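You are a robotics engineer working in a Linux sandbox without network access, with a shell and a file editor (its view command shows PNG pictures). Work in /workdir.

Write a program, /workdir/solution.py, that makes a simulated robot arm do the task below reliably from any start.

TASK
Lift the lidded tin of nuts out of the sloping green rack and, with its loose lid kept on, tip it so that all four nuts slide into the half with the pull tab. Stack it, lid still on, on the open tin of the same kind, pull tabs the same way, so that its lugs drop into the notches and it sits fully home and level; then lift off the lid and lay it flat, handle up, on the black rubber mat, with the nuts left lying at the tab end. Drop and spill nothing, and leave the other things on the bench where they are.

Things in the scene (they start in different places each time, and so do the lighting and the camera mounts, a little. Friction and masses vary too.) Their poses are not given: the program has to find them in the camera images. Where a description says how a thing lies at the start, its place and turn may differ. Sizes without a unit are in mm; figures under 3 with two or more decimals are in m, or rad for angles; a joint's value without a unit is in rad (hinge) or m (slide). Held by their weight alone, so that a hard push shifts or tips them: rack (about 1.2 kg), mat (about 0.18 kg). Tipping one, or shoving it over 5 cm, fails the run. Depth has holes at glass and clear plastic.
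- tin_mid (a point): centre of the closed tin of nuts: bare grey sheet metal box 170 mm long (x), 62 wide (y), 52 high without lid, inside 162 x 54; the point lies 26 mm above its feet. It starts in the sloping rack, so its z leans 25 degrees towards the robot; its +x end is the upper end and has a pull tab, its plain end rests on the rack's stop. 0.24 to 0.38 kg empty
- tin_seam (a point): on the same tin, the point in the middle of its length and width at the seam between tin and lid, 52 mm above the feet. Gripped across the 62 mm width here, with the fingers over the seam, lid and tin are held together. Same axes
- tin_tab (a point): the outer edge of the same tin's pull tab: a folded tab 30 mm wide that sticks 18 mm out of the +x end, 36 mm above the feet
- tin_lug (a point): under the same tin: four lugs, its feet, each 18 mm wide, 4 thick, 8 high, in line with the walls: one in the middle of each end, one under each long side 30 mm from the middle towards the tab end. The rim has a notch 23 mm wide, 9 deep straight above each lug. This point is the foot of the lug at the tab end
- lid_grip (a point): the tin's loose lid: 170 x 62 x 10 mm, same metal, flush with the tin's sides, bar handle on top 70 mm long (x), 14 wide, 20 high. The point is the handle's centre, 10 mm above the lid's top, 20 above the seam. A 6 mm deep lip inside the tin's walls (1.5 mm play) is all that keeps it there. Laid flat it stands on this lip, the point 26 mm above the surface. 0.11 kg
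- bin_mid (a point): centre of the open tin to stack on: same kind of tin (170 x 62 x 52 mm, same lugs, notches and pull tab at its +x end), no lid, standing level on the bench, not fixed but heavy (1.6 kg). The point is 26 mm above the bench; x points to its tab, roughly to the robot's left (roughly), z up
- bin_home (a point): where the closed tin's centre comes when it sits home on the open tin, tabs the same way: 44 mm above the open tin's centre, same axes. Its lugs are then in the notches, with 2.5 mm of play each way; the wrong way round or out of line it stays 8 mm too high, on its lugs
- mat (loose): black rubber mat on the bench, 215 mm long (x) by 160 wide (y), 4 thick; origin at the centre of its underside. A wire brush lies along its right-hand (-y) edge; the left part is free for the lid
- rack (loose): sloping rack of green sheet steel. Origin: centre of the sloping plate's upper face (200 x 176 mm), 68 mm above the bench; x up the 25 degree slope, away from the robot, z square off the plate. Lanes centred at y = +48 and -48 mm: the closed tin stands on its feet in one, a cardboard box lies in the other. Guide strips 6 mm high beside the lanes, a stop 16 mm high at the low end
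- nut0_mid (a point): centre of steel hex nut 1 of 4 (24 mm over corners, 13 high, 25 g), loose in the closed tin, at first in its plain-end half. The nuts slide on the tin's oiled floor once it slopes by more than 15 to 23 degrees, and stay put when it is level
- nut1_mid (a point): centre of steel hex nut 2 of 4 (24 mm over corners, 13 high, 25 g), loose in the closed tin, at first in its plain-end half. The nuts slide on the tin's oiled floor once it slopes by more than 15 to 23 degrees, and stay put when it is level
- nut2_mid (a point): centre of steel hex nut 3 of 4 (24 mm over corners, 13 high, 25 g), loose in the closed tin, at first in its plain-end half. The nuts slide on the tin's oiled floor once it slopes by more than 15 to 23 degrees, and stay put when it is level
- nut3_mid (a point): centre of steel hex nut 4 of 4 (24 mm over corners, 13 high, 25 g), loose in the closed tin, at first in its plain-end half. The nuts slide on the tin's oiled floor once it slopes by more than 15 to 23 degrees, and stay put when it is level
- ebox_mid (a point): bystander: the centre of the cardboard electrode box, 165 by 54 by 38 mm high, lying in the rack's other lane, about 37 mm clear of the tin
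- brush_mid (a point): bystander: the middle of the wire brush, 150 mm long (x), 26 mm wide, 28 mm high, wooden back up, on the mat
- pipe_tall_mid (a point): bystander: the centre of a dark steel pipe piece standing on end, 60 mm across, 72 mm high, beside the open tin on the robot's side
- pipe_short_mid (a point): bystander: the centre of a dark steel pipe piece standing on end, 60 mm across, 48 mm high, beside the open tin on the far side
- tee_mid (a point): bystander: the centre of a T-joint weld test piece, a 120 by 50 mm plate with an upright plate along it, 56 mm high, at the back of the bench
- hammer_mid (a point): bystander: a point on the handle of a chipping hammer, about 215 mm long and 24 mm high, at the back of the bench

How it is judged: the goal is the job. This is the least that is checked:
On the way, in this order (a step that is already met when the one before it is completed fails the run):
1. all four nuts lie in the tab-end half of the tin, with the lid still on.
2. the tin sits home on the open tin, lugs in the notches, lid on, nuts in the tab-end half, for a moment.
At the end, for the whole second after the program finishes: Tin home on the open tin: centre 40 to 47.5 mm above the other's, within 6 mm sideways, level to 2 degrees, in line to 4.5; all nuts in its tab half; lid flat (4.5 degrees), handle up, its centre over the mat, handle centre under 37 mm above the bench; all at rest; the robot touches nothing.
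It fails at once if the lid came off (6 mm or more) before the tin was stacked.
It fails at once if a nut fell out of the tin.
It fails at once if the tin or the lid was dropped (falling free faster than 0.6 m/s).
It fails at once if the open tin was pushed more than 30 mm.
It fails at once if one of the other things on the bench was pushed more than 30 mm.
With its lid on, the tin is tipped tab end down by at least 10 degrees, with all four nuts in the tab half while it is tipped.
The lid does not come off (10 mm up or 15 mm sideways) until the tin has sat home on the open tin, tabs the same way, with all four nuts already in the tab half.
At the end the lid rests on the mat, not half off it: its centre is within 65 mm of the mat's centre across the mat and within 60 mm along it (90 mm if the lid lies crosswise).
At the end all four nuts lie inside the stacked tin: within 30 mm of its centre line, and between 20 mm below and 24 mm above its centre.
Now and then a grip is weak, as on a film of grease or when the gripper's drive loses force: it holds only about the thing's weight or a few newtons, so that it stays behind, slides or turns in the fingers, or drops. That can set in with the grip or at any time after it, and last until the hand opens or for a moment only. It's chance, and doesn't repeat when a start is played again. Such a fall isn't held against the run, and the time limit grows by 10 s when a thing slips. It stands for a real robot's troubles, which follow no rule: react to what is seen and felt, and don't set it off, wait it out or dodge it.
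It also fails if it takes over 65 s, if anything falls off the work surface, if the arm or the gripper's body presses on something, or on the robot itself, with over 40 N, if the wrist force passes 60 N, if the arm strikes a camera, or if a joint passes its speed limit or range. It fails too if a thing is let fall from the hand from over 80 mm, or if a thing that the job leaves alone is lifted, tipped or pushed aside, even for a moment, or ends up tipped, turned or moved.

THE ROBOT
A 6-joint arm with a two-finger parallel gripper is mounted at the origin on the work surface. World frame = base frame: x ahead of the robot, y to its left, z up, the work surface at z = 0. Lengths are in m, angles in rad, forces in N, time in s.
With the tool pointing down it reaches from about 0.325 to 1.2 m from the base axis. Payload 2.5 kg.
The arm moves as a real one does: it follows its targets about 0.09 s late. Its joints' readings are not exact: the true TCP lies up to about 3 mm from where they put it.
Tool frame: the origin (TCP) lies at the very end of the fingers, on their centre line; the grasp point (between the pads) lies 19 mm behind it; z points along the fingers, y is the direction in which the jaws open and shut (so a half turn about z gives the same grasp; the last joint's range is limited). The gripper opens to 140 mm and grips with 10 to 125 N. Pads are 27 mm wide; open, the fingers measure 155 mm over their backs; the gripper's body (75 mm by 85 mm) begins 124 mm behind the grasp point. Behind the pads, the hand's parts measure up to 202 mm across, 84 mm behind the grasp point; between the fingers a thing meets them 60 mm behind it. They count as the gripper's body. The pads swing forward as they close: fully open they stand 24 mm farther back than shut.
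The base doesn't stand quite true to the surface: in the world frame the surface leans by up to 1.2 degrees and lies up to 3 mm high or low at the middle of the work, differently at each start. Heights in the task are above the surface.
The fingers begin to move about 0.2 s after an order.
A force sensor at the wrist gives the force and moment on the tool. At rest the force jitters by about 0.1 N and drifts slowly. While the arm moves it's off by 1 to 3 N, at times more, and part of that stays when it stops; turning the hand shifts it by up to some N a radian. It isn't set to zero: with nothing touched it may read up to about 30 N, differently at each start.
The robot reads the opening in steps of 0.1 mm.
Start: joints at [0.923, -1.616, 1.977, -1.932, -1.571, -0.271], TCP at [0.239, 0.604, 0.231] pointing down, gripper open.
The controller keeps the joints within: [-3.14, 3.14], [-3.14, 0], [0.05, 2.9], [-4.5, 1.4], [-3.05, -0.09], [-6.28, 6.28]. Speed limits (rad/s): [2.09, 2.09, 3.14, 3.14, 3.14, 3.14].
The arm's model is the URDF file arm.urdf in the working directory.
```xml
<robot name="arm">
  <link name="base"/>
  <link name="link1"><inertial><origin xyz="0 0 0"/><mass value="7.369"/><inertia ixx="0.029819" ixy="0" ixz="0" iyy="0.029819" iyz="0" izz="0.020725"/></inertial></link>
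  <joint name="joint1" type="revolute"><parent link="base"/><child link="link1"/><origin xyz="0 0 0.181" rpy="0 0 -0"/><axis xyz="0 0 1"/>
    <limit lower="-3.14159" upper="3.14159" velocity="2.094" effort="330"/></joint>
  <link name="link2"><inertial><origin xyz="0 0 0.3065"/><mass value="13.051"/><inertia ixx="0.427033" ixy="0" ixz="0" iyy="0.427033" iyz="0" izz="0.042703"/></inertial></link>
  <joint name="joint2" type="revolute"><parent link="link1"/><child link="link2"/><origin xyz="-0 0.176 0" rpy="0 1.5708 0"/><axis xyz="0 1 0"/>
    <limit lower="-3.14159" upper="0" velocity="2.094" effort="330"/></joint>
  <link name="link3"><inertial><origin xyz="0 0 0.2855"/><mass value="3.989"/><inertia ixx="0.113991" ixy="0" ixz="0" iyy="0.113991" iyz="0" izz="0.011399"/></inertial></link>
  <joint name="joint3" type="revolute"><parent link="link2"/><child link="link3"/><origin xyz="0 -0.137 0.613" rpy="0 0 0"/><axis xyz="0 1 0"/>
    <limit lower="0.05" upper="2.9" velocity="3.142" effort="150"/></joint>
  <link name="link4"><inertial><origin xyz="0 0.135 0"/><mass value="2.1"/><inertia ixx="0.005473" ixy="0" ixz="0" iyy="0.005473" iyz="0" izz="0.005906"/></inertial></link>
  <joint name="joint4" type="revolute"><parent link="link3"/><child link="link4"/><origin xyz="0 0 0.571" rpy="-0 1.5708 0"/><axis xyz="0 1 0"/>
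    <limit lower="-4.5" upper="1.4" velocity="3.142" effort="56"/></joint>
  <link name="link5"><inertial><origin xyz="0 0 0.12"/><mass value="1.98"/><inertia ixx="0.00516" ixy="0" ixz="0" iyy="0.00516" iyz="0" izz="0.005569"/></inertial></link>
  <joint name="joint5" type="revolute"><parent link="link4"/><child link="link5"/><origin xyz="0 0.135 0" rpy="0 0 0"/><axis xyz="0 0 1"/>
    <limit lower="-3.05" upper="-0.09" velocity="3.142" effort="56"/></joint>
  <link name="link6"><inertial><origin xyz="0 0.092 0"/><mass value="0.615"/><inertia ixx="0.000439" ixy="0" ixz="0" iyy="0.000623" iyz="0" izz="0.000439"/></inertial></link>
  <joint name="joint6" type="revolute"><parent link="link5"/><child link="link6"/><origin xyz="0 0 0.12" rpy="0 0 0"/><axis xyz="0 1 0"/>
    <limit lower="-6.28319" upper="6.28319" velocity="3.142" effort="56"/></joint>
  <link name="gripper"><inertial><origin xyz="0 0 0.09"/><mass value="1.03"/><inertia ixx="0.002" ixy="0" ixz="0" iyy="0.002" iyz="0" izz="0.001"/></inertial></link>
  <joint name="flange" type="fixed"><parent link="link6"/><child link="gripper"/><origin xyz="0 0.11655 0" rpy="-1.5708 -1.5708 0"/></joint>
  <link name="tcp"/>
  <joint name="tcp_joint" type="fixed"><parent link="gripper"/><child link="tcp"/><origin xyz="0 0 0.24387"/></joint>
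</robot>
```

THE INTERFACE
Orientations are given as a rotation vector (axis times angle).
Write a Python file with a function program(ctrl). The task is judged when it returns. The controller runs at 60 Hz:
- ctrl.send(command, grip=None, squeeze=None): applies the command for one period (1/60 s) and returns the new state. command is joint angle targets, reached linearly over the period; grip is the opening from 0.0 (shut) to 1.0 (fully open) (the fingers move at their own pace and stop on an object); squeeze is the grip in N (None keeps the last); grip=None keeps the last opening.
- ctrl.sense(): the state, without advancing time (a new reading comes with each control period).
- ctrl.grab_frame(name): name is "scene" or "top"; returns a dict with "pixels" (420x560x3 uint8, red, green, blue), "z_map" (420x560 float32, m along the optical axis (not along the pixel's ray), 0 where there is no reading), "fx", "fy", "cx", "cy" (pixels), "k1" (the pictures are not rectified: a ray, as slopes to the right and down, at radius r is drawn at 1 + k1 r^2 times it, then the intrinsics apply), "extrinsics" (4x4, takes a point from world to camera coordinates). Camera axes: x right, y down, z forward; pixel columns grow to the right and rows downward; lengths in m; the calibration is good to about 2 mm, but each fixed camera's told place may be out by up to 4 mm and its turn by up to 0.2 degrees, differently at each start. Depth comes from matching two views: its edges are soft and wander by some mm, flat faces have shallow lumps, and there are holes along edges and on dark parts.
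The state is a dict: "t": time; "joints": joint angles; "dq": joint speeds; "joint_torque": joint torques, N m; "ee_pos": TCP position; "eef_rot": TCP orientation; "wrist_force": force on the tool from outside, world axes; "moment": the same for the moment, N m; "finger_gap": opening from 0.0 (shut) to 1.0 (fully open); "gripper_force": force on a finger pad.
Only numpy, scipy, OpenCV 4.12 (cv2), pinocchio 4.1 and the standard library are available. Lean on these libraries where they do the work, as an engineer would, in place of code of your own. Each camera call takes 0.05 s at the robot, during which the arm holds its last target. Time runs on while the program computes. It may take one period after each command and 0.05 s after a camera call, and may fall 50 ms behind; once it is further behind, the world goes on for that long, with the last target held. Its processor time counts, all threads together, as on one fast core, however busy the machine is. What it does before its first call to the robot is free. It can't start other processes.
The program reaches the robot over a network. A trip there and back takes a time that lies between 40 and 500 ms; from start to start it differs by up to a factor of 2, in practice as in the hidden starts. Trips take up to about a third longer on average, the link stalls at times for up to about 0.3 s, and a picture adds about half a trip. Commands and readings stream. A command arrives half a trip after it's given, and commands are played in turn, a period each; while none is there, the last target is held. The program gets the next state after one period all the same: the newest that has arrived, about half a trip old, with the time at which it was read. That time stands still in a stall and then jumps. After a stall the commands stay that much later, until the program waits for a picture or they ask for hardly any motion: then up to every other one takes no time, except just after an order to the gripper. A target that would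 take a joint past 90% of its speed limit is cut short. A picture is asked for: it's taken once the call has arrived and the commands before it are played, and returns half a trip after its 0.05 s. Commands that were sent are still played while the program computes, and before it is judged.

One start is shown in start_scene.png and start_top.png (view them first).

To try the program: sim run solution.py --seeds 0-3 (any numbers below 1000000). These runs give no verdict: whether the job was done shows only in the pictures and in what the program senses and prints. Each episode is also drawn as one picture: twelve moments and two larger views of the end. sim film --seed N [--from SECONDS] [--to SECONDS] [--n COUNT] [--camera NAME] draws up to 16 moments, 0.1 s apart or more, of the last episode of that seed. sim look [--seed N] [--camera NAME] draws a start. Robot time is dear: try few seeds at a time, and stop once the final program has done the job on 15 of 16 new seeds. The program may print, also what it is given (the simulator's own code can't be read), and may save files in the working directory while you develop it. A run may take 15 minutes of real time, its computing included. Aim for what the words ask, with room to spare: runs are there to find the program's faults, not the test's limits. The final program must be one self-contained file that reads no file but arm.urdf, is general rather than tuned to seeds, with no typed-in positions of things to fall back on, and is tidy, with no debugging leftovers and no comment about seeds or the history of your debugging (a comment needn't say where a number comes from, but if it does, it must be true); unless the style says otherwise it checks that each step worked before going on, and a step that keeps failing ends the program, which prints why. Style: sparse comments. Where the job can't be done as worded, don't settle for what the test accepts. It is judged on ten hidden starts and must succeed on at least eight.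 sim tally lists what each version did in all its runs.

View /workdir/start_scene.png

View /workdir/start_top.png

```bash
cd /workdir; ls -la; sim --help; nproc; python -c "import matplotlib; print(matplotlib.__version__)"; python --version
```

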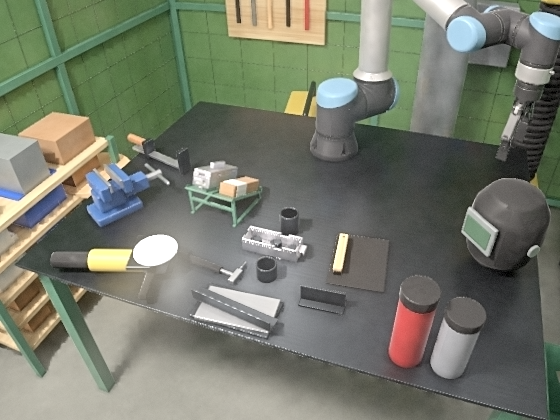

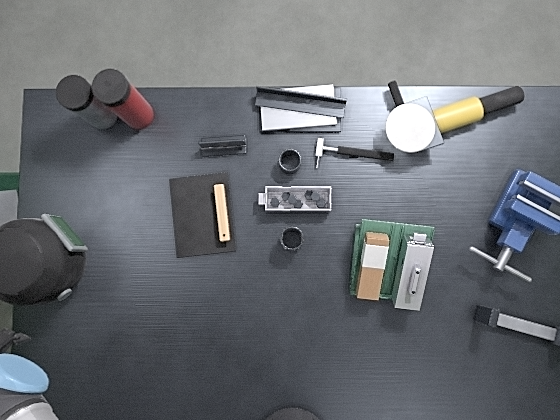

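```text
total 712
drwxr-xr-x  3 agent agent   4096 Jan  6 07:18 .
drwxr-xr-x 23 root  root    4096 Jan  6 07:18 ..
-rw-r--r--  1 agent agent   2862 Jan  1  1970 arm.urdf
drwxr-xr-x  2 agent agent   4096 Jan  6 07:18 pics
-rw-r--r--  1 agent agent 356900 Jan  1  1970 start_scene.png
-rw-r--r--  1 agent agent 348369 Jan  1  1970 start_top.png
usage: sim [-h] {run,look,film,tally} ...

positional arguments:
  {run,look,film,tally}

options:
  -h, --help            show this help message and exit
4
Python 3.13.15
Traceback (most recent call last):
  File "<string>", line 1, in <module>
    import matplotlib; print(matplotlib.__version__)
    ^^^^^^^^^^^^^^^^^
ModuleNotFoundError: No module named 'matplotlib'
```

```bash
cd /workdir; for c in run look film tally; do sim $c --help; done; mkdir -p data; cat > cap.py <<'E'
import pickle, time, os, glob
def program(ctrl):
    s=ctrl.sense(); print(s)
    fr=[]
    for i in range(3):
        for n in ("top","scene"):
            fr.append((n,ctrl.grab_frame(n))); print(n, ctrl.sense()["t"])
    k=len(glob.glob("data/cap*.pkl"))
    pickle.dump((s,fr),open(f"data/cap{k}_{os.getpid()}.pkl","wb"))
    print("saved",k,os.getpid())
    for n,f in fr[:2]: print(n,{k:v for k,v in f.items() if k not in("pixels","z_map")})
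E
sim run cap.py --seeds 0-5; ls data pics
```

```text
usage: sim run [-h] [--seeds SEEDS] [--film] program

positional arguments:
  program

options:
  -h, --help     show this help message and exit
  --seeds SEEDS
  --film
usage: sim look [-h] [--seed SEED] [--camera CAMERA]

options:
  -h, --help       show this help message and exit
  --seed SEED
  --camera CAMERA
usage: sim film [-h] [--seed SEED] [--from START] [--to STOP] [--n N]
                [--camera CAMERA]

options:
  -h, --help       show this help message and exit
  --seed SEED
  --from START
  --to STOP
  --n N
  --camera CAMERA
usage: sim tally [-h] [program]

positional arguments:
  program

options:
  -h, --help  show this help message and exit
seed 0: ran (2.16 s)
  peaks (forces smoothed over 0.04 s; joint_speed as a share of its limit): {'wrist_N': 0.03, 'joint_speed': 0.0}
  printed:
    {'t': 0.0, 'joints': array([ 0.9229981 , -1.61630078,  1.97740313, -1.93189936, -1.57079998,
           -0.27100456]), 'dq': array([ 5.36740995e-04, -5.28689119e-05, -1.75856413e-04, -8.84636285e-04,
           -7.75587313e-05, -1.48607270e-04]), 'joint_torque': array([ 2.61957885e-02, -4.09646201e+01, -4.44643028e+01, -4.27960405e+00,
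           -2.62270581e-02,  1.77486769e-02]), 'ee_pos': array([0.23917487, 0.60440957, 0.23121198]), 'eef_rot': array([2.59817323e+00, 1.76609170e+00, 2.86315764e-06]), 'wrist_force': array([  3.44406789,   6.65710364, -11.15304709]), 'moment': array([ 0.16213949, -0.20380125, -0.07090052]), 'gripper_force': 0.0, 'finger_gap': 0.9999999999999998}
    top 0.1167
    scene 0.2583
    top 0.4083
    scene 0.55
    top 0.6917
    scene 0.8333
    saved 1 897
    top {'fx': 490.691140758819, 'fy': 490.691140758819, 'cx': 275.62276715289204, 'cy': 216.61371591306266, 'k1': -0.015065382037921954, 'extrinsics': array([[-0.00592433, -0.99994115, -0.00908833,  0.01654727],
           [-0.99483626,  0.00681446, -0.10126389,  0.5847909 ],
           [ 0.10131986,  0.00844148, -0.99481809,  1.2495295 ],
           [ 0.        ,  0.        ,  0.        ,  1.        ]])}
    scene {'fx': 458.6301151276169, 'fy': 458.6301151276169, 'cx': 287.63520953867965, 'cy': 212.837324938975, 'k1': -0.09730833471911343, 'extrinsics': array([[-0.35542752,  0.93455292,  0.01679628,  0.171751  ],
           [ 0.59481343,  0.2400069 , -0.76719859, -0.26453614],
           [-0.72101891, -0.26269284, -0.64118968,  1.84689086],
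           [ 0.        ,  0.        ,  0.        ,  1.        ]])}
seed 1: ran (1.96 s)
  peaks (forces smoothed over 0.04 s; joint_speed as a share of its limit): {'wrist_N': 0.04, 'joint_speed': 0.0}
  printed:
    {'t': 0.0, 'joints': array([ 0.92300031, -1.61629885,  1.97740028, -1.93190154, -1.5707993 ,
           -0.27099881]), 'dq': array([-1.60707030e-04,  1.73365501e-04, -4.59841409e-04, -9.18546628e-05,
            6.26120198e-04,  5.06800217e-04]), 'joint_torque': array([-8.51485016e-01, -3.94590912e+01, -4.47862946e+01, -4.31902372e+00,
            9.51081227e-03,  4.13051143e-02]), 'ee_pos': array([0.23917484, 0.60441222, 0.2312129 ]), 'eef_rot': array([2.59817771e+00, 1.76608803e+00, 7.13148874e-06]), 'wrist_force': array([ 1.00174232, -6.31959921, -2.87524061]), 'moment': array([-0.06377076,  0.0289549 , -0.07628283]), 'gripper_force': 0.0, 'finger_gap': 0.9999999999999998}
    top 0.0917
    scene 0.2
    top 0.3167
    scene 0.425
    top 0.5333
    scene 0.6417
    saved 2 898
    top {'fx': 490.691140758819, 'fy': 490.691140758819, 'cx': 275.62276715289204, 'cy': 216.61371591306266, 'k1': -0.015065382037921954, 'extrinsics': array([[-2.01689176e-02, -9.99796515e-01, -3.79474289e-04,
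             3.75906166e-02],
           [-9.95374716e-01,  2.01153713e-02, -9.39390541e-02,
             5.83427516e-01],
           [ 9.39275721e-02, -1.51692993e-03, -9.95577877e-01,
             1.27519088e+00],
           [ 0.00000000e+00,  0.00000000e+00,  0.00000000e+00,
             1.00000000e+00]])}
    scene {'fx': 458.6301151276169, 'fy': 458.6301151276169, 'cx': 287.63520953867965, 'cy': 212.837324938975, 'k1': -0.09730833471911343, 'extrinsics': array([[-0.32947956,  0.944095  ,  0.0113074 ,  0.14899734],
           [ 0.57837661,  0.21128462, -0.78793357, -0.26240024],
           [-0.74627322, -0.25306807, -0.61565642,  1.83057175],
           [ 0.        ,  0.        ,  0.        ,  1.        ]])}
seed 2: ran (1.99 s)
  peaks (forces smoothed over 0.04 s; joint_speed as a share of its limit): {'wrist_N': 0.03, 'joint_speed': 0.0}
  printed:
    {'t': 0.0, 'joints': array([ 0.92300327, -1.6162987 ,  1.97740165, -1.93189958, -1.57080166,
           -0.27099731]), 'dq': array([-2.16170175e-04, -4.33404786e-04,  2.73695263e-04,  1.81462284e-04,
            3.57159009e-05, -1.46314182e-04]), 'joint_torque': array([ 2.35558948e-01, -4.14222164e+01, -4.43833315e+01, -4.26958705e+00,
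           -1.90168664e-02, -3.18624742e-02]), 'ee_pos': array([0.23917284, 0.60441125, 0.23121167]), 'eef_rot': array([2.59817365e+00, 1.76608804e+00, 3.13163491e-06]), 'wrist_force': array([-0.25716785, -2.43020482, -9.56410818]), 'moment': array([ 0.08727578,  0.1288134 , -0.03414134]), 'gripper_force': 0.0, 'finger_gap': 0.9999999999999998}
    top 0.1
    scene 0.2167
    top 0.325
    scene 0.4417
    top 0.5583
    scene 0.675
    saved 3 900
    top {'fx': 490.691140758819, 'fy': 490.691140758819, 'cx': 275.62276715289204, 'cy': 216.61371591306266, 'k1': -0.015065382037921954, 'extrinsics': array([[ 0.01482105, -0.99982059,  0.01179492,  0.00363185],
           [-0.99392803, -0.01601792, -0.10885997,  0.58671937],
           [ 0.10902937, -0.01010988, -0.99398712,  1.26851565],
           [ 0.        ,  0.        ,  0.        ,  1.        ]])}
    scene {'fx': 458.6301151276169, 'fy': 458.6301151276169, 'cx': 287.63520953867965, 'cy': 212.837324938975, 'k1': -0.09730833471911343, 'extrinsics': array([[-0.35119584,  0.93627155, -0.0075543 ,  0.19204905],
           [ 0.59952009,  0.21866823, -0.769909  , -0.2792305 ],
           [-0.71919201, -0.2749178 , -0.63810897,  1.85123663],
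           [ 0.        ,  0.        ,  0.        ,  1.        ]])}
seed 3: ran (1.96 s)
  peaks (forces smoothed over 0.04 s; joint_speed as a share of its limit): {'wrist_N': 0.03, 'joint_speed': 0.0}
  printed:
    {'t': 0.0, 'joints': array([ 0.92300113, -1.61629906,  1.97739956, -1.93189997, -1.57079645,
           -0.2710001 ]), 'dq': array([-0.0003865 ,  0.0003024 , -0.00031467,  0.00125262, -0.00014329,
           -0.00026032]), 'joint_torque': array([ 1.03820407e+00, -4.17539706e+01, -4.43269895e+01, -4.21121951e+00,
            4.42161425e-02, -6.35309334e-03]), 'ee_pos': array([0.23917342, 0.6044129 , 0.23121331]), 'eef_rot': array([-2.59817644e+00, -1.76609117e+00, -4.73535067e-06]), 'wrist_force': array([ 3.13403827, -0.02411001,  0.27020121]), 'moment': array([-0.00351697, -0.04060141, -0.01759615]), 'gripper_force': 0.0, 'finger_gap': 0.9999999999999998}
    top 0.0917
    scene 0.2
    top 0.3167
    scene 0.425
    top 0.5333
    scene 0.6417
    saved 0 899
    top {'fx': 490.691140758819, 'fy': 490.691140758819, 'cx': 275.62276715289204, 'cy': 216.61371591306266, 'k1': -0.015065382037921954, 'extrinsics': array([[ 0.02351575, -0.99962511, -0.01402337,  0.02796406],
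           [-0.9949836 , -0.02203764, -0.09758062,  0.56369109],
           [ 0.097235  ,  0.01624771, -0.99512882,  1.27297356],
           [ 0.        ,  0.        ,  0.        ,  1.        ]])}
    scene {'fx': 458.6301151276169, 'fy': 458.6301151276169, 'cx': 287.63520953867965, 'cy': 212.837324938975, 'k1': -0.09730833471911343, 'extrinsics': array([[-0.34798209,  0.9374715 , -0.00745998,  0.18812717],
           [ 0.61167451,  0.22100414, -0.75961271, -0.28734592],
           [-0.71046658, -0.2688947 , -0.6503329 ,  1.84065228],
           [ 0.        ,  0.        ,  0.        ,  1.        ]])}
seed 4: ran (2.12 s)
  peaks (forces smoothed over 0.04 s; joint_speed as a share of its limit): {'wrist_N': 0.03, 'joint_speed': 0.0}
  printed:
    {'t': 0.0, 'joints': array([ 0.92300089, -1.61629867,  1.97740107, -1.93189812, -1.57079893,
           -0.2710001 ]), 'dq': array([-7.07618988e-05,  1.03830491e-04, -1.96018922e-04, -3.05107077e-04,
           -3.52632920e-04, -7.00021148e-07]), 'joint_torque': array([-6.18560470e-01, -3.96142888e+01, -4.48057122e+01, -4.30668322e+00,
           -6.24759739e-02, -2.42234336e-02]), 'ee_pos': array([0.23917338, 0.60441111, 0.23121186]), 'eef_rot': array([2.59817519e+00, 1.76608985e+00, 4.15572445e-07]), 'wrist_force': array([-7.78686401, -0.6408086 , -2.36142713]), 'moment': array([ 0.00810454,  0.24141357, -0.0819017 ]), 'gripper_force': 0.0, 'finger_gap': 0.9999999999999998}
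    top 0.1083
    scene 0.25
    top 0.3833
    scene 0.5167
    top 0.6583
    scene 0.7917
    saved 5 1873
    top {'fx': 490.691140758819, 'fy': 490.691140758819, 'cx': 275.62276715289204, 'cy': 216.61371591306266, 'k1': -0.015065382037921954, 'extrinsics': array([[ 0.01317842, -0.99986276, -0.01003903,  0.02556005],
           [-0.99473457, -0.01208902, -0.10176926,  0.58935238],
           [ 0.10163393,  0.01132733, -0.99475737,  1.27770436],
           [ 0.        ,  0.        ,  0.        ,  1.        ]])}
    scene {'fx': 458.6301151276169, 'fy': 458.6301151276169, 'cx': 287.63520953867965, 'cy': 212.837324938975, 'k1': -0.09730833471911343, 'extrinsics': array([[-0.33824726,  0.9410373 , -0.00613139,  0.14714858],
           [ 0.57681013,  0.20217229, -0.79146474, -0.24322839],
           [-0.74355825, -0.27124742, -0.61118407,  1.8655434 ],
           [ 0.        ,  0.        ,  0.        ,  1.        ]])}
seed 5: ran (1.96 s)
  peaks (forces smoothed over 0.04 s; joint_speed as a share of its limit): {'wrist_N': 0.03, 'joint_speed': 0.0}
  printed:
    {'t': 0.0, 'joints': array([ 0.92300135, -1.61630101,  1.9774005 , -1.93190312, -1.57079853,
           -0.27100302]), 'dq': array([ 7.26758837e-05,  6.42723057e-04, -5.33409868e-04, -4.01183702e-04,
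            3.19242670e-04,  2.91742110e-04]), 'joint_torque': array([ 3.36146814e-02, -4.15584629e+01, -4.44312217e+01, -4.23058048e+00,
           -8.27152113e-02,  2.06869760e-02]), 'ee_pos': array([0.2391742 , 0.60441291, 0.23121429]), 'eef_rot': array([-2.59817419e+00, -1.76609561e+00, -1.19723257e-05]), 'wrist_force': array([ 1.53900584, -7.83577663, -1.52647796]), 'moment': array([-0.47353671, -0.1576404 ,  0.32512717]), 'gripper_force': 0.0, 'finger_gap': 0.9999999999999998}
    top 0.0917
    scene 0.2
    top 0.3167
    scene 0.425
    top 0.5333
    scene 0.6417
    saved 4 1876
    top {'fx': 490.691140758819, 'fy': 490.691140758819, 'cx': 275.62276715289204, 'cy': 216.61371591306266, 'k1': -0.015065382037921954, 'extrinsics': array([[-1.48241846e-02, -9.99889792e-01, -8.04341546e-04,
             2.39658887e-02],
           [-9.95237853e-01,  1.48327155e-02, -9.63410897e-02,
             5.73311188e-01],
           [ 9.63424027e-02, -6.27666944e-04, -9.95348053e-01,
             1.26372629e+00],
           [ 0.00000000e+00,  0.00000000e+00,  0.00000000e+00,
             1.00000000e+00]])}
    scene {'fx': 458.6301151276169, 'fy': 458.6301151276169, 'cx': 287.63520953867965, 'cy': 212.837324938975, 'k1': -0.09730833471911343, 'extrinsics': array([[-0.36656912,  0.92976374,  0.0341536 ,  0.19415491],
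           [ 0.58306069,  0.25817429, -0.77031569, -0.26001018],
           [-0.72502918, -0.26246032, -0.63674741,  1.83806532],
           [ 0.        ,  0.        ,  0.        ,  1.        ]])}
6 run
data:
cap0_899.pkl
cap1_897.pkl
cap2_898.pkl
cap3_900.pkl
cap4_1876.pkl
cap5_1873.pkl

pics:
```

```bash
cd /workdir/data; mv cap1_897.pkl s0.pkl; mv cap2_898.pkl s1.pkl; mv cap3_900.pkl s2.pkl; mv cap0_899.pkl s3.pkl; mv cap5_1873.pkl s4.pkl; mv cap4_1876.pkl s5.pkl; cd ..
cat > v.py <<'E'
import pickle, numpy as np, cv2
def cloud(f):
    v,u=np.mgrid[:420,:560]
    x=(u-f['cx'])/f['fx']; y=(v-f['cy'])/f['fy']
    a,b=x.copy(),y.copy()
    for _ in range(8):
        s=1+f['k1']*(a*a+b*b); a=x/s;b=y/s
    z=f['z_map']; P=np.stack([a*z,b*z,z],-1)
    T=np.linalg.inv(f['extrinsics'])
    return P@T[:3,:3].T+T[:3,3]
if __name__=="__main__":
  rows=[]
  for k in range(6):
    s,fr=pickle.load(open(f"data/s{k}.pkl","rb"))
    rows.append(fr[0][1]['pixels'][...,::-1])
  cv2.imwrite("pics/a.png",np.vstack([np.hstack(rows[:3]),np.hstack(rows[3:])]))
  s,fr=pickle.load(open(f"data/s0.pkl","rb"))
  out=[]
  for i,(x0,y0) in enumerate([(160,140),(150,140)]):
    f=fr[i][1]; P=cloud(f)
    h=cv2.applyColorMap(np.clip((P[...,2]+.02)/.2*255,0,255).astype(np.uint8),cv2.COLORMAP_TURBO); h[f['z_map']==0]=0
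    im=np.hstack([a[y0:y0+190,x0:x0+300] for a in (f['pixels'][...,::-1],h)])
    out.append(cv2.resize(im,None,fx=3,fy=3,interpolation=cv2.INTER_NEAREST))
    d=f['z_map']-fr[i+2][1]['z_map']; m=(f['z_map']>0)&(fr[i+2][1]['z_map']>0)
    print(np.percentile(abs(d[m]),[50,68,95]), np.std(f['pixels'].astype(float)-fr[i+2][1]['pixels']))
  cv2.imwrite("pics/b.png",np.vstack(out))
E
python v.py
```

View /workdir/pics/a.png

View /workdir/pics/b.png

```text
[0.00304782 0.00463768 0.01180571] 4.6436285020146375
[0.00442302 0.00698716 0.01844811] 3.1895634739173087
```

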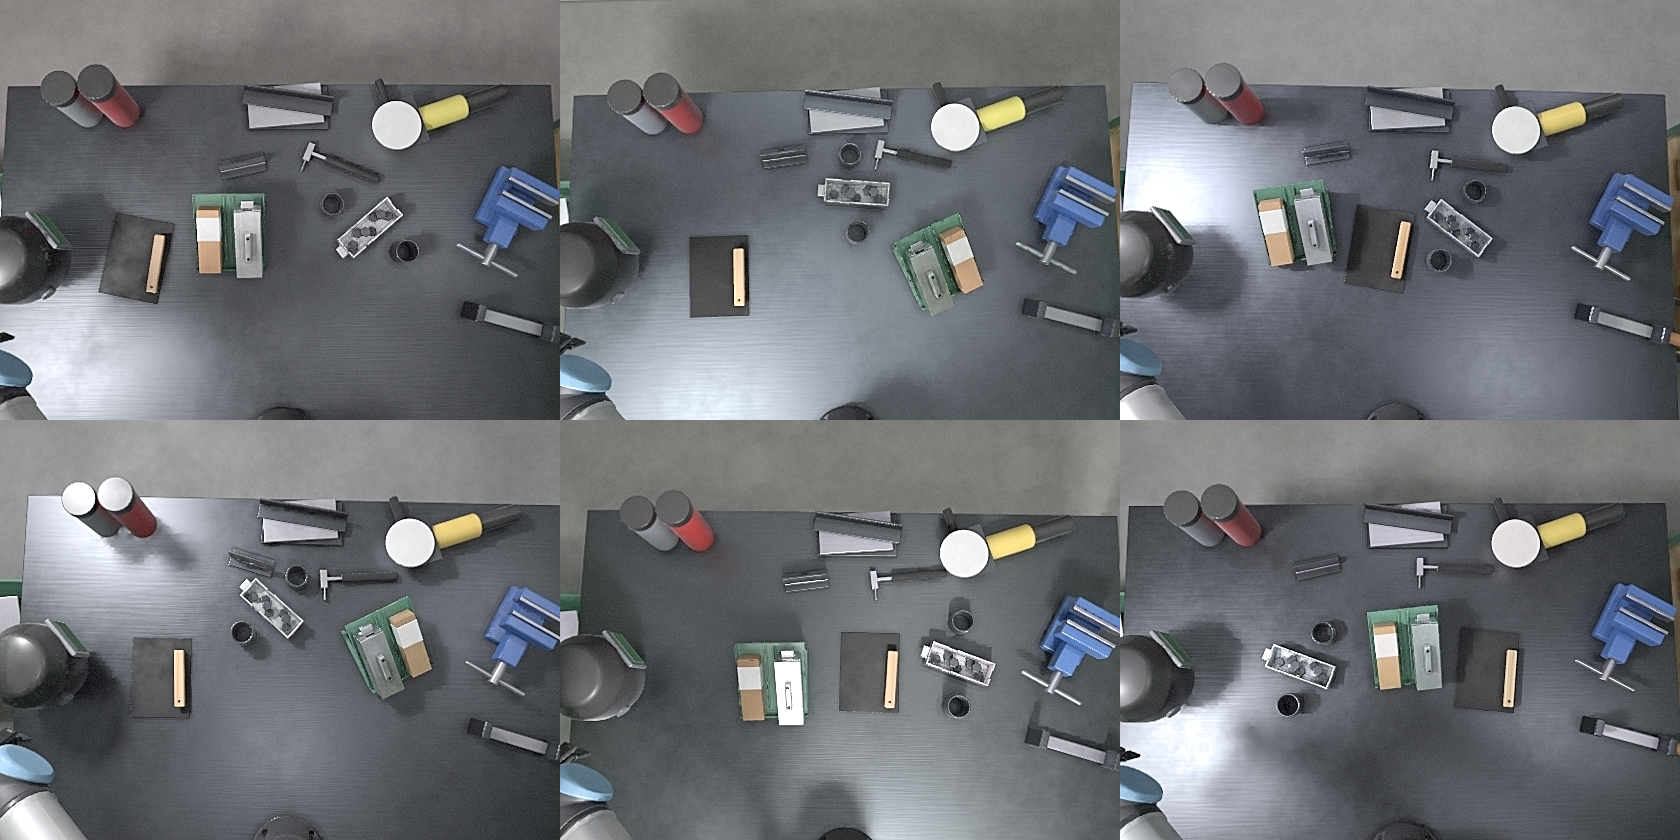

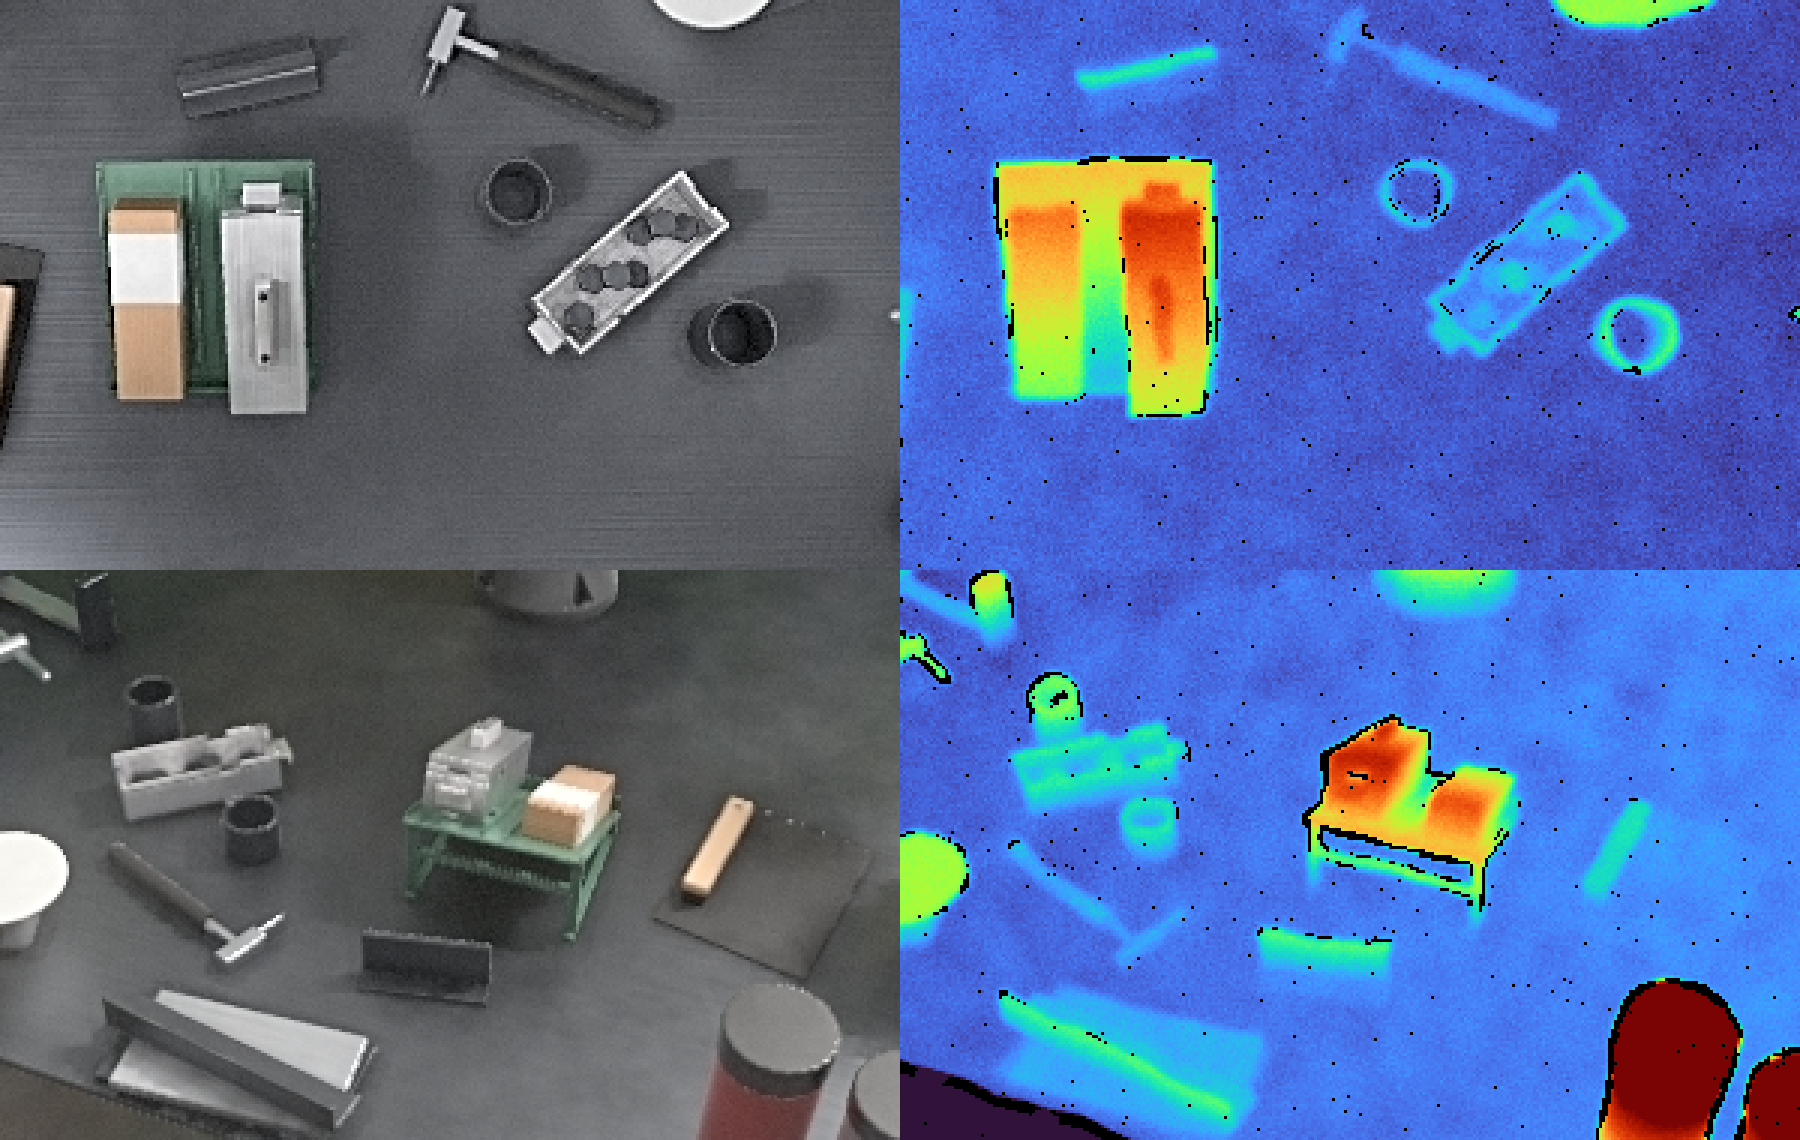

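```bash
cd /workdir; cat > v2.py <<'E'
from v import *
B=[(368,228),(293,192),(338,228),(272,188),(398,243),(180,246)]
R=[(248,238),(368,280),(195,225),(378,238),(230,265),(308,230)]
for name,C in (("c",B),("d",R)):
  rows=[[],[]]
  for k in range(6):
    s,fr=pickle.load(open(f"data/s{k}.pkl","rb"))
    P=cloud(fr[0][1]); u,v=C[k]; p=np.median(P[v-3:v+3,u-3:u+3].reshape(-1,3),0)
    for i in range(2):
        f=fr[i][1]; im=np.mean([fr[i+2*j][1]['pixels'] for j in range(3)],0).astype(np.uint8)[...,::-1]
        c=f['extrinsics']@np.r_[p,1]; a=c[:2]/c[2]; a*=1+f['k1']*a@a if 0 else 1+f['k1']*(a@a)
        u,v=int(a[0]*f['fx']+f['cx']),int(a[1]*f['fy']+f['cy'])
        rows[i].append(cv2.resize(im[v-48:v+48,u-48:u+48],None,fx=5,fy=5,interpolation=cv2.INTER_NEAREST))
    print(name,k,p.round(3))
  cv2.imwrite(f"pics/{name}.png",np.vstack([np.hstack(rows[0][:3]),np.hstack(rows[1][:3]),np.hstack(rows[0][3:]),np.hstack(rows[1][3:])]))
for i in range(2): print(np.linalg.inv(fr[i][1]['extrinsics'])[:3,3])
E
python v2.py
```

View /workdir/pics/c.png

View /workdir/pics/d.png

```text
c 0 [ 0.555 -0.227  0.024]
c 1 [ 0.649 -0.02   0.036]
c 2 [ 0.561 -0.154  0.016]
c 3 [0.641 0.054 0.023]
c 4 [ 0.524 -0.289  0.037]
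c 5 [0.501 0.267 0.034]
d 0 [0.524 0.078 0.148]
d 1 [ 0.417 -0.192  0.131]
d 2 [0.552 0.21  0.139]
d 3 [ 0.507 -0.207  0.142]
d 4 [0.46  0.14  0.145]
d 5 [ 0.53  -0.059  0.144]
[0.44918584 0.01625268 1.3131002 ]
[1.5554239  0.36902897 0.96346232]
```

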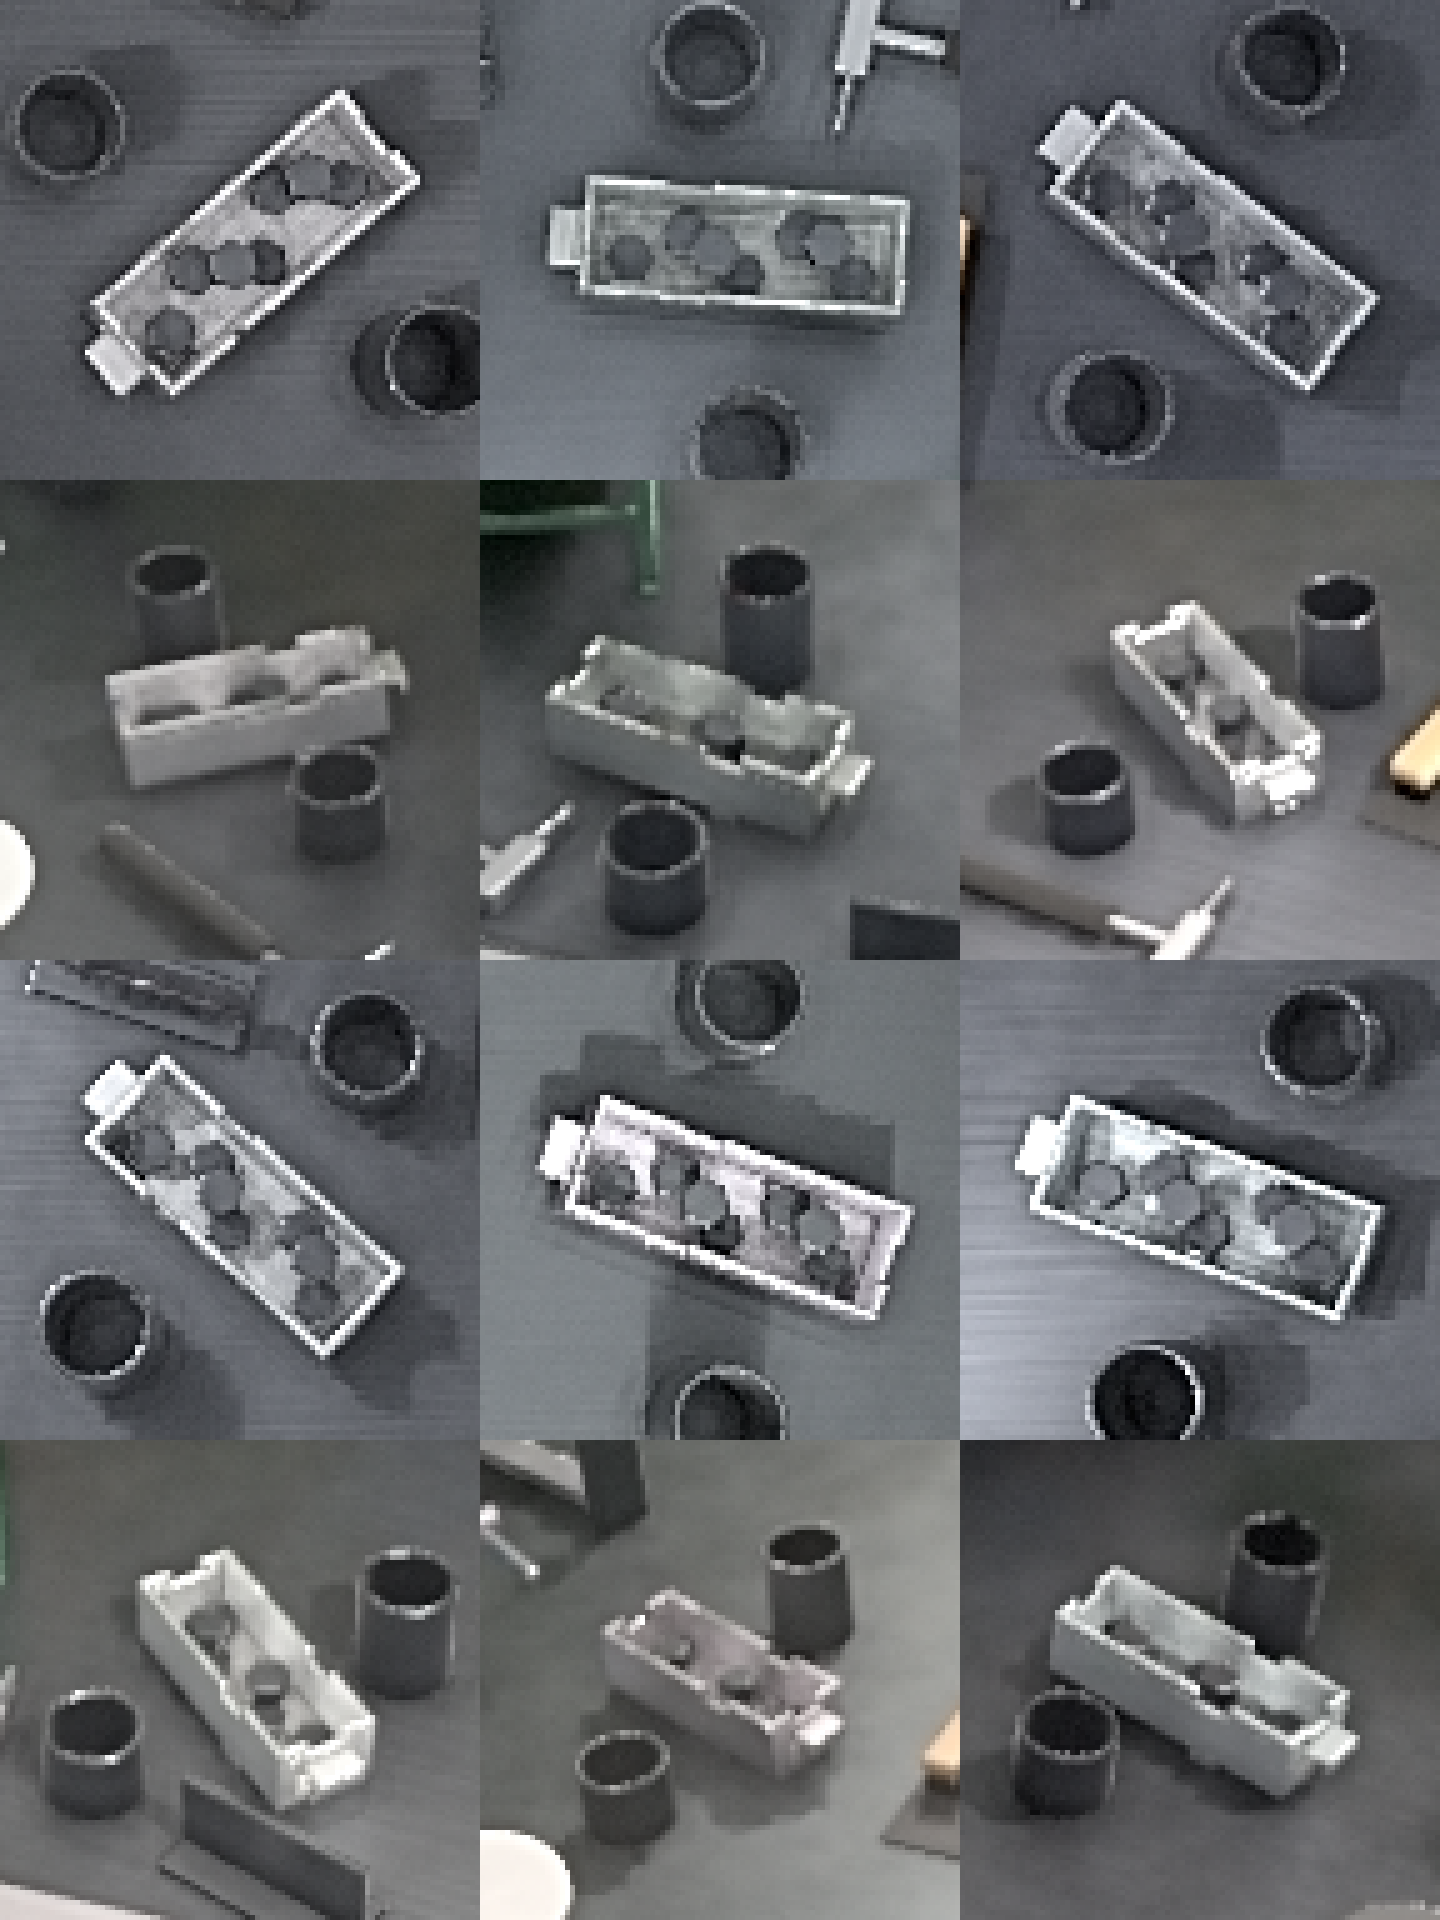

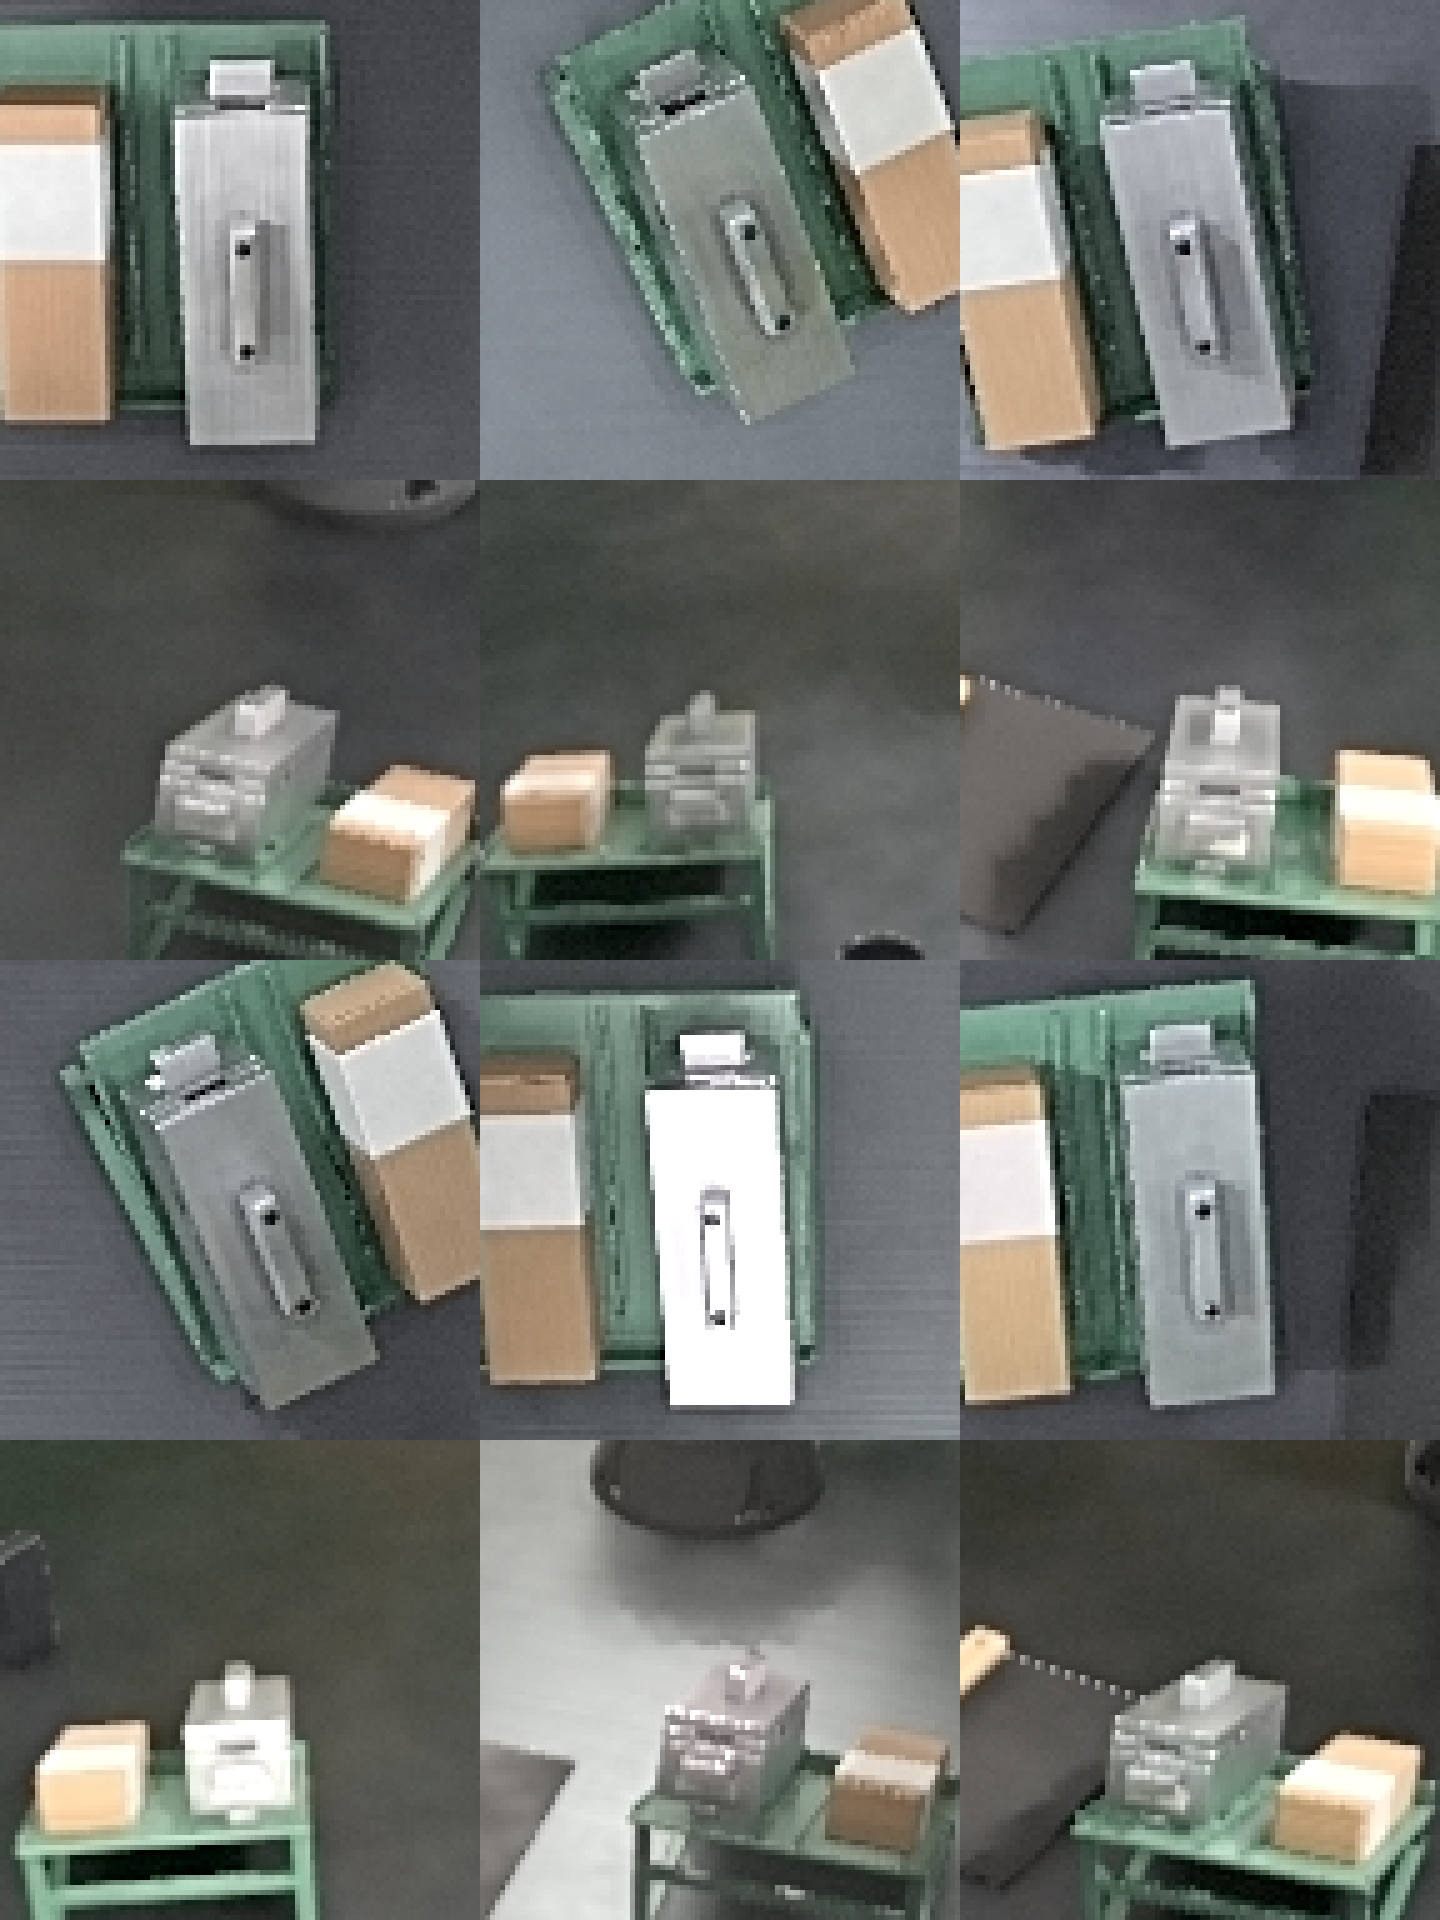

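```bash
cd /workdir; cat > v3.py <<'E'
from v import *
out=[]
for k in range(6):
    s,fr=pickle.load(open(f"data/s{k}.pkl","rb"))
    row=[]
    for i in range(2):
        f=dict(fr[i][1]); Z=np.array([fr[i+2*j][1]['z_map'] for j in range(3)]); f['z_map']=Z.sum(0)/np.maximum((Z>0).sum(0),1)
        P=cloud(f); m=(f['z_map']>0)&(P[...,0]>.2)&(P[...,0]<.85)&(abs(P[...,1])<.5)&(abs(P[...,2])<.03)
        p=P[m]; A=np.c_[p[:,:2]-[.55,0],np.ones(len(p))]; w=np.ones(len(p),bool)
        for t in (.015,.008,.005,.005):
            c=np.linalg.lstsq(A[w],p[w,2],rcond=None)[0]; w=abs(A@c-p[:,2])<t
        h=P[...,2]-(P[...,0]-.55)*c[0]-P[...,1]*c[1]-c[2]
        print(k,i,np.degrees(c[:2]).round(2),(c[2]*1e3).round(1), 'helmet',h[(P[...,1]>.5)&(P[...,1]<.8)&(P[...,0]>.4)&(P[...,0]<.6)&(h<.35)].max().round(3))
        h=cv2.GaussianBlur(np.clip(h,-.01,.01).astype(np.float32),(0,0),1.5)
        row.append(cv2.applyColorMap(np.clip((h+.006)/.012*255,0,255).astype(np.uint8),cv2.COLORMAP_TURBO))
    if k<3: out.append(np.vstack(row))
cv2.imwrite("pics/a.png",np.hstack(out))
E
python v3.py
```

View /workdir/pics/a.png

```text
0 0 [-0.01  0.74] 1.8 helmet 0.263
0 1 [-0.25  0.81] 8.4 helmet 0.267
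1 0 [-1.    0.18] 0.6 helmet 0.268
1 1 [-1.03  0.11] -3.7 helmet 0.269
2 0 [0.35 0.81] 2.6 helmet 0.265
2 1 [0.11 0.99] -8.3 helmet 0.272
3 0 [1.18 0.23] 4.4 helmet 0.27
3 1 [1.06 0.24] -2.1 helmet 0.267
4 0 [-0.78 -0.26] 4.5 helmet 0.27
4 1 [-0.85 -0.17] 8.9 helmet 0.268
5 0 [-0.04  0.98] 0.5 helmet 0.269
5 1 [-0.15  0.86] 2.3 helmet 0.267
```

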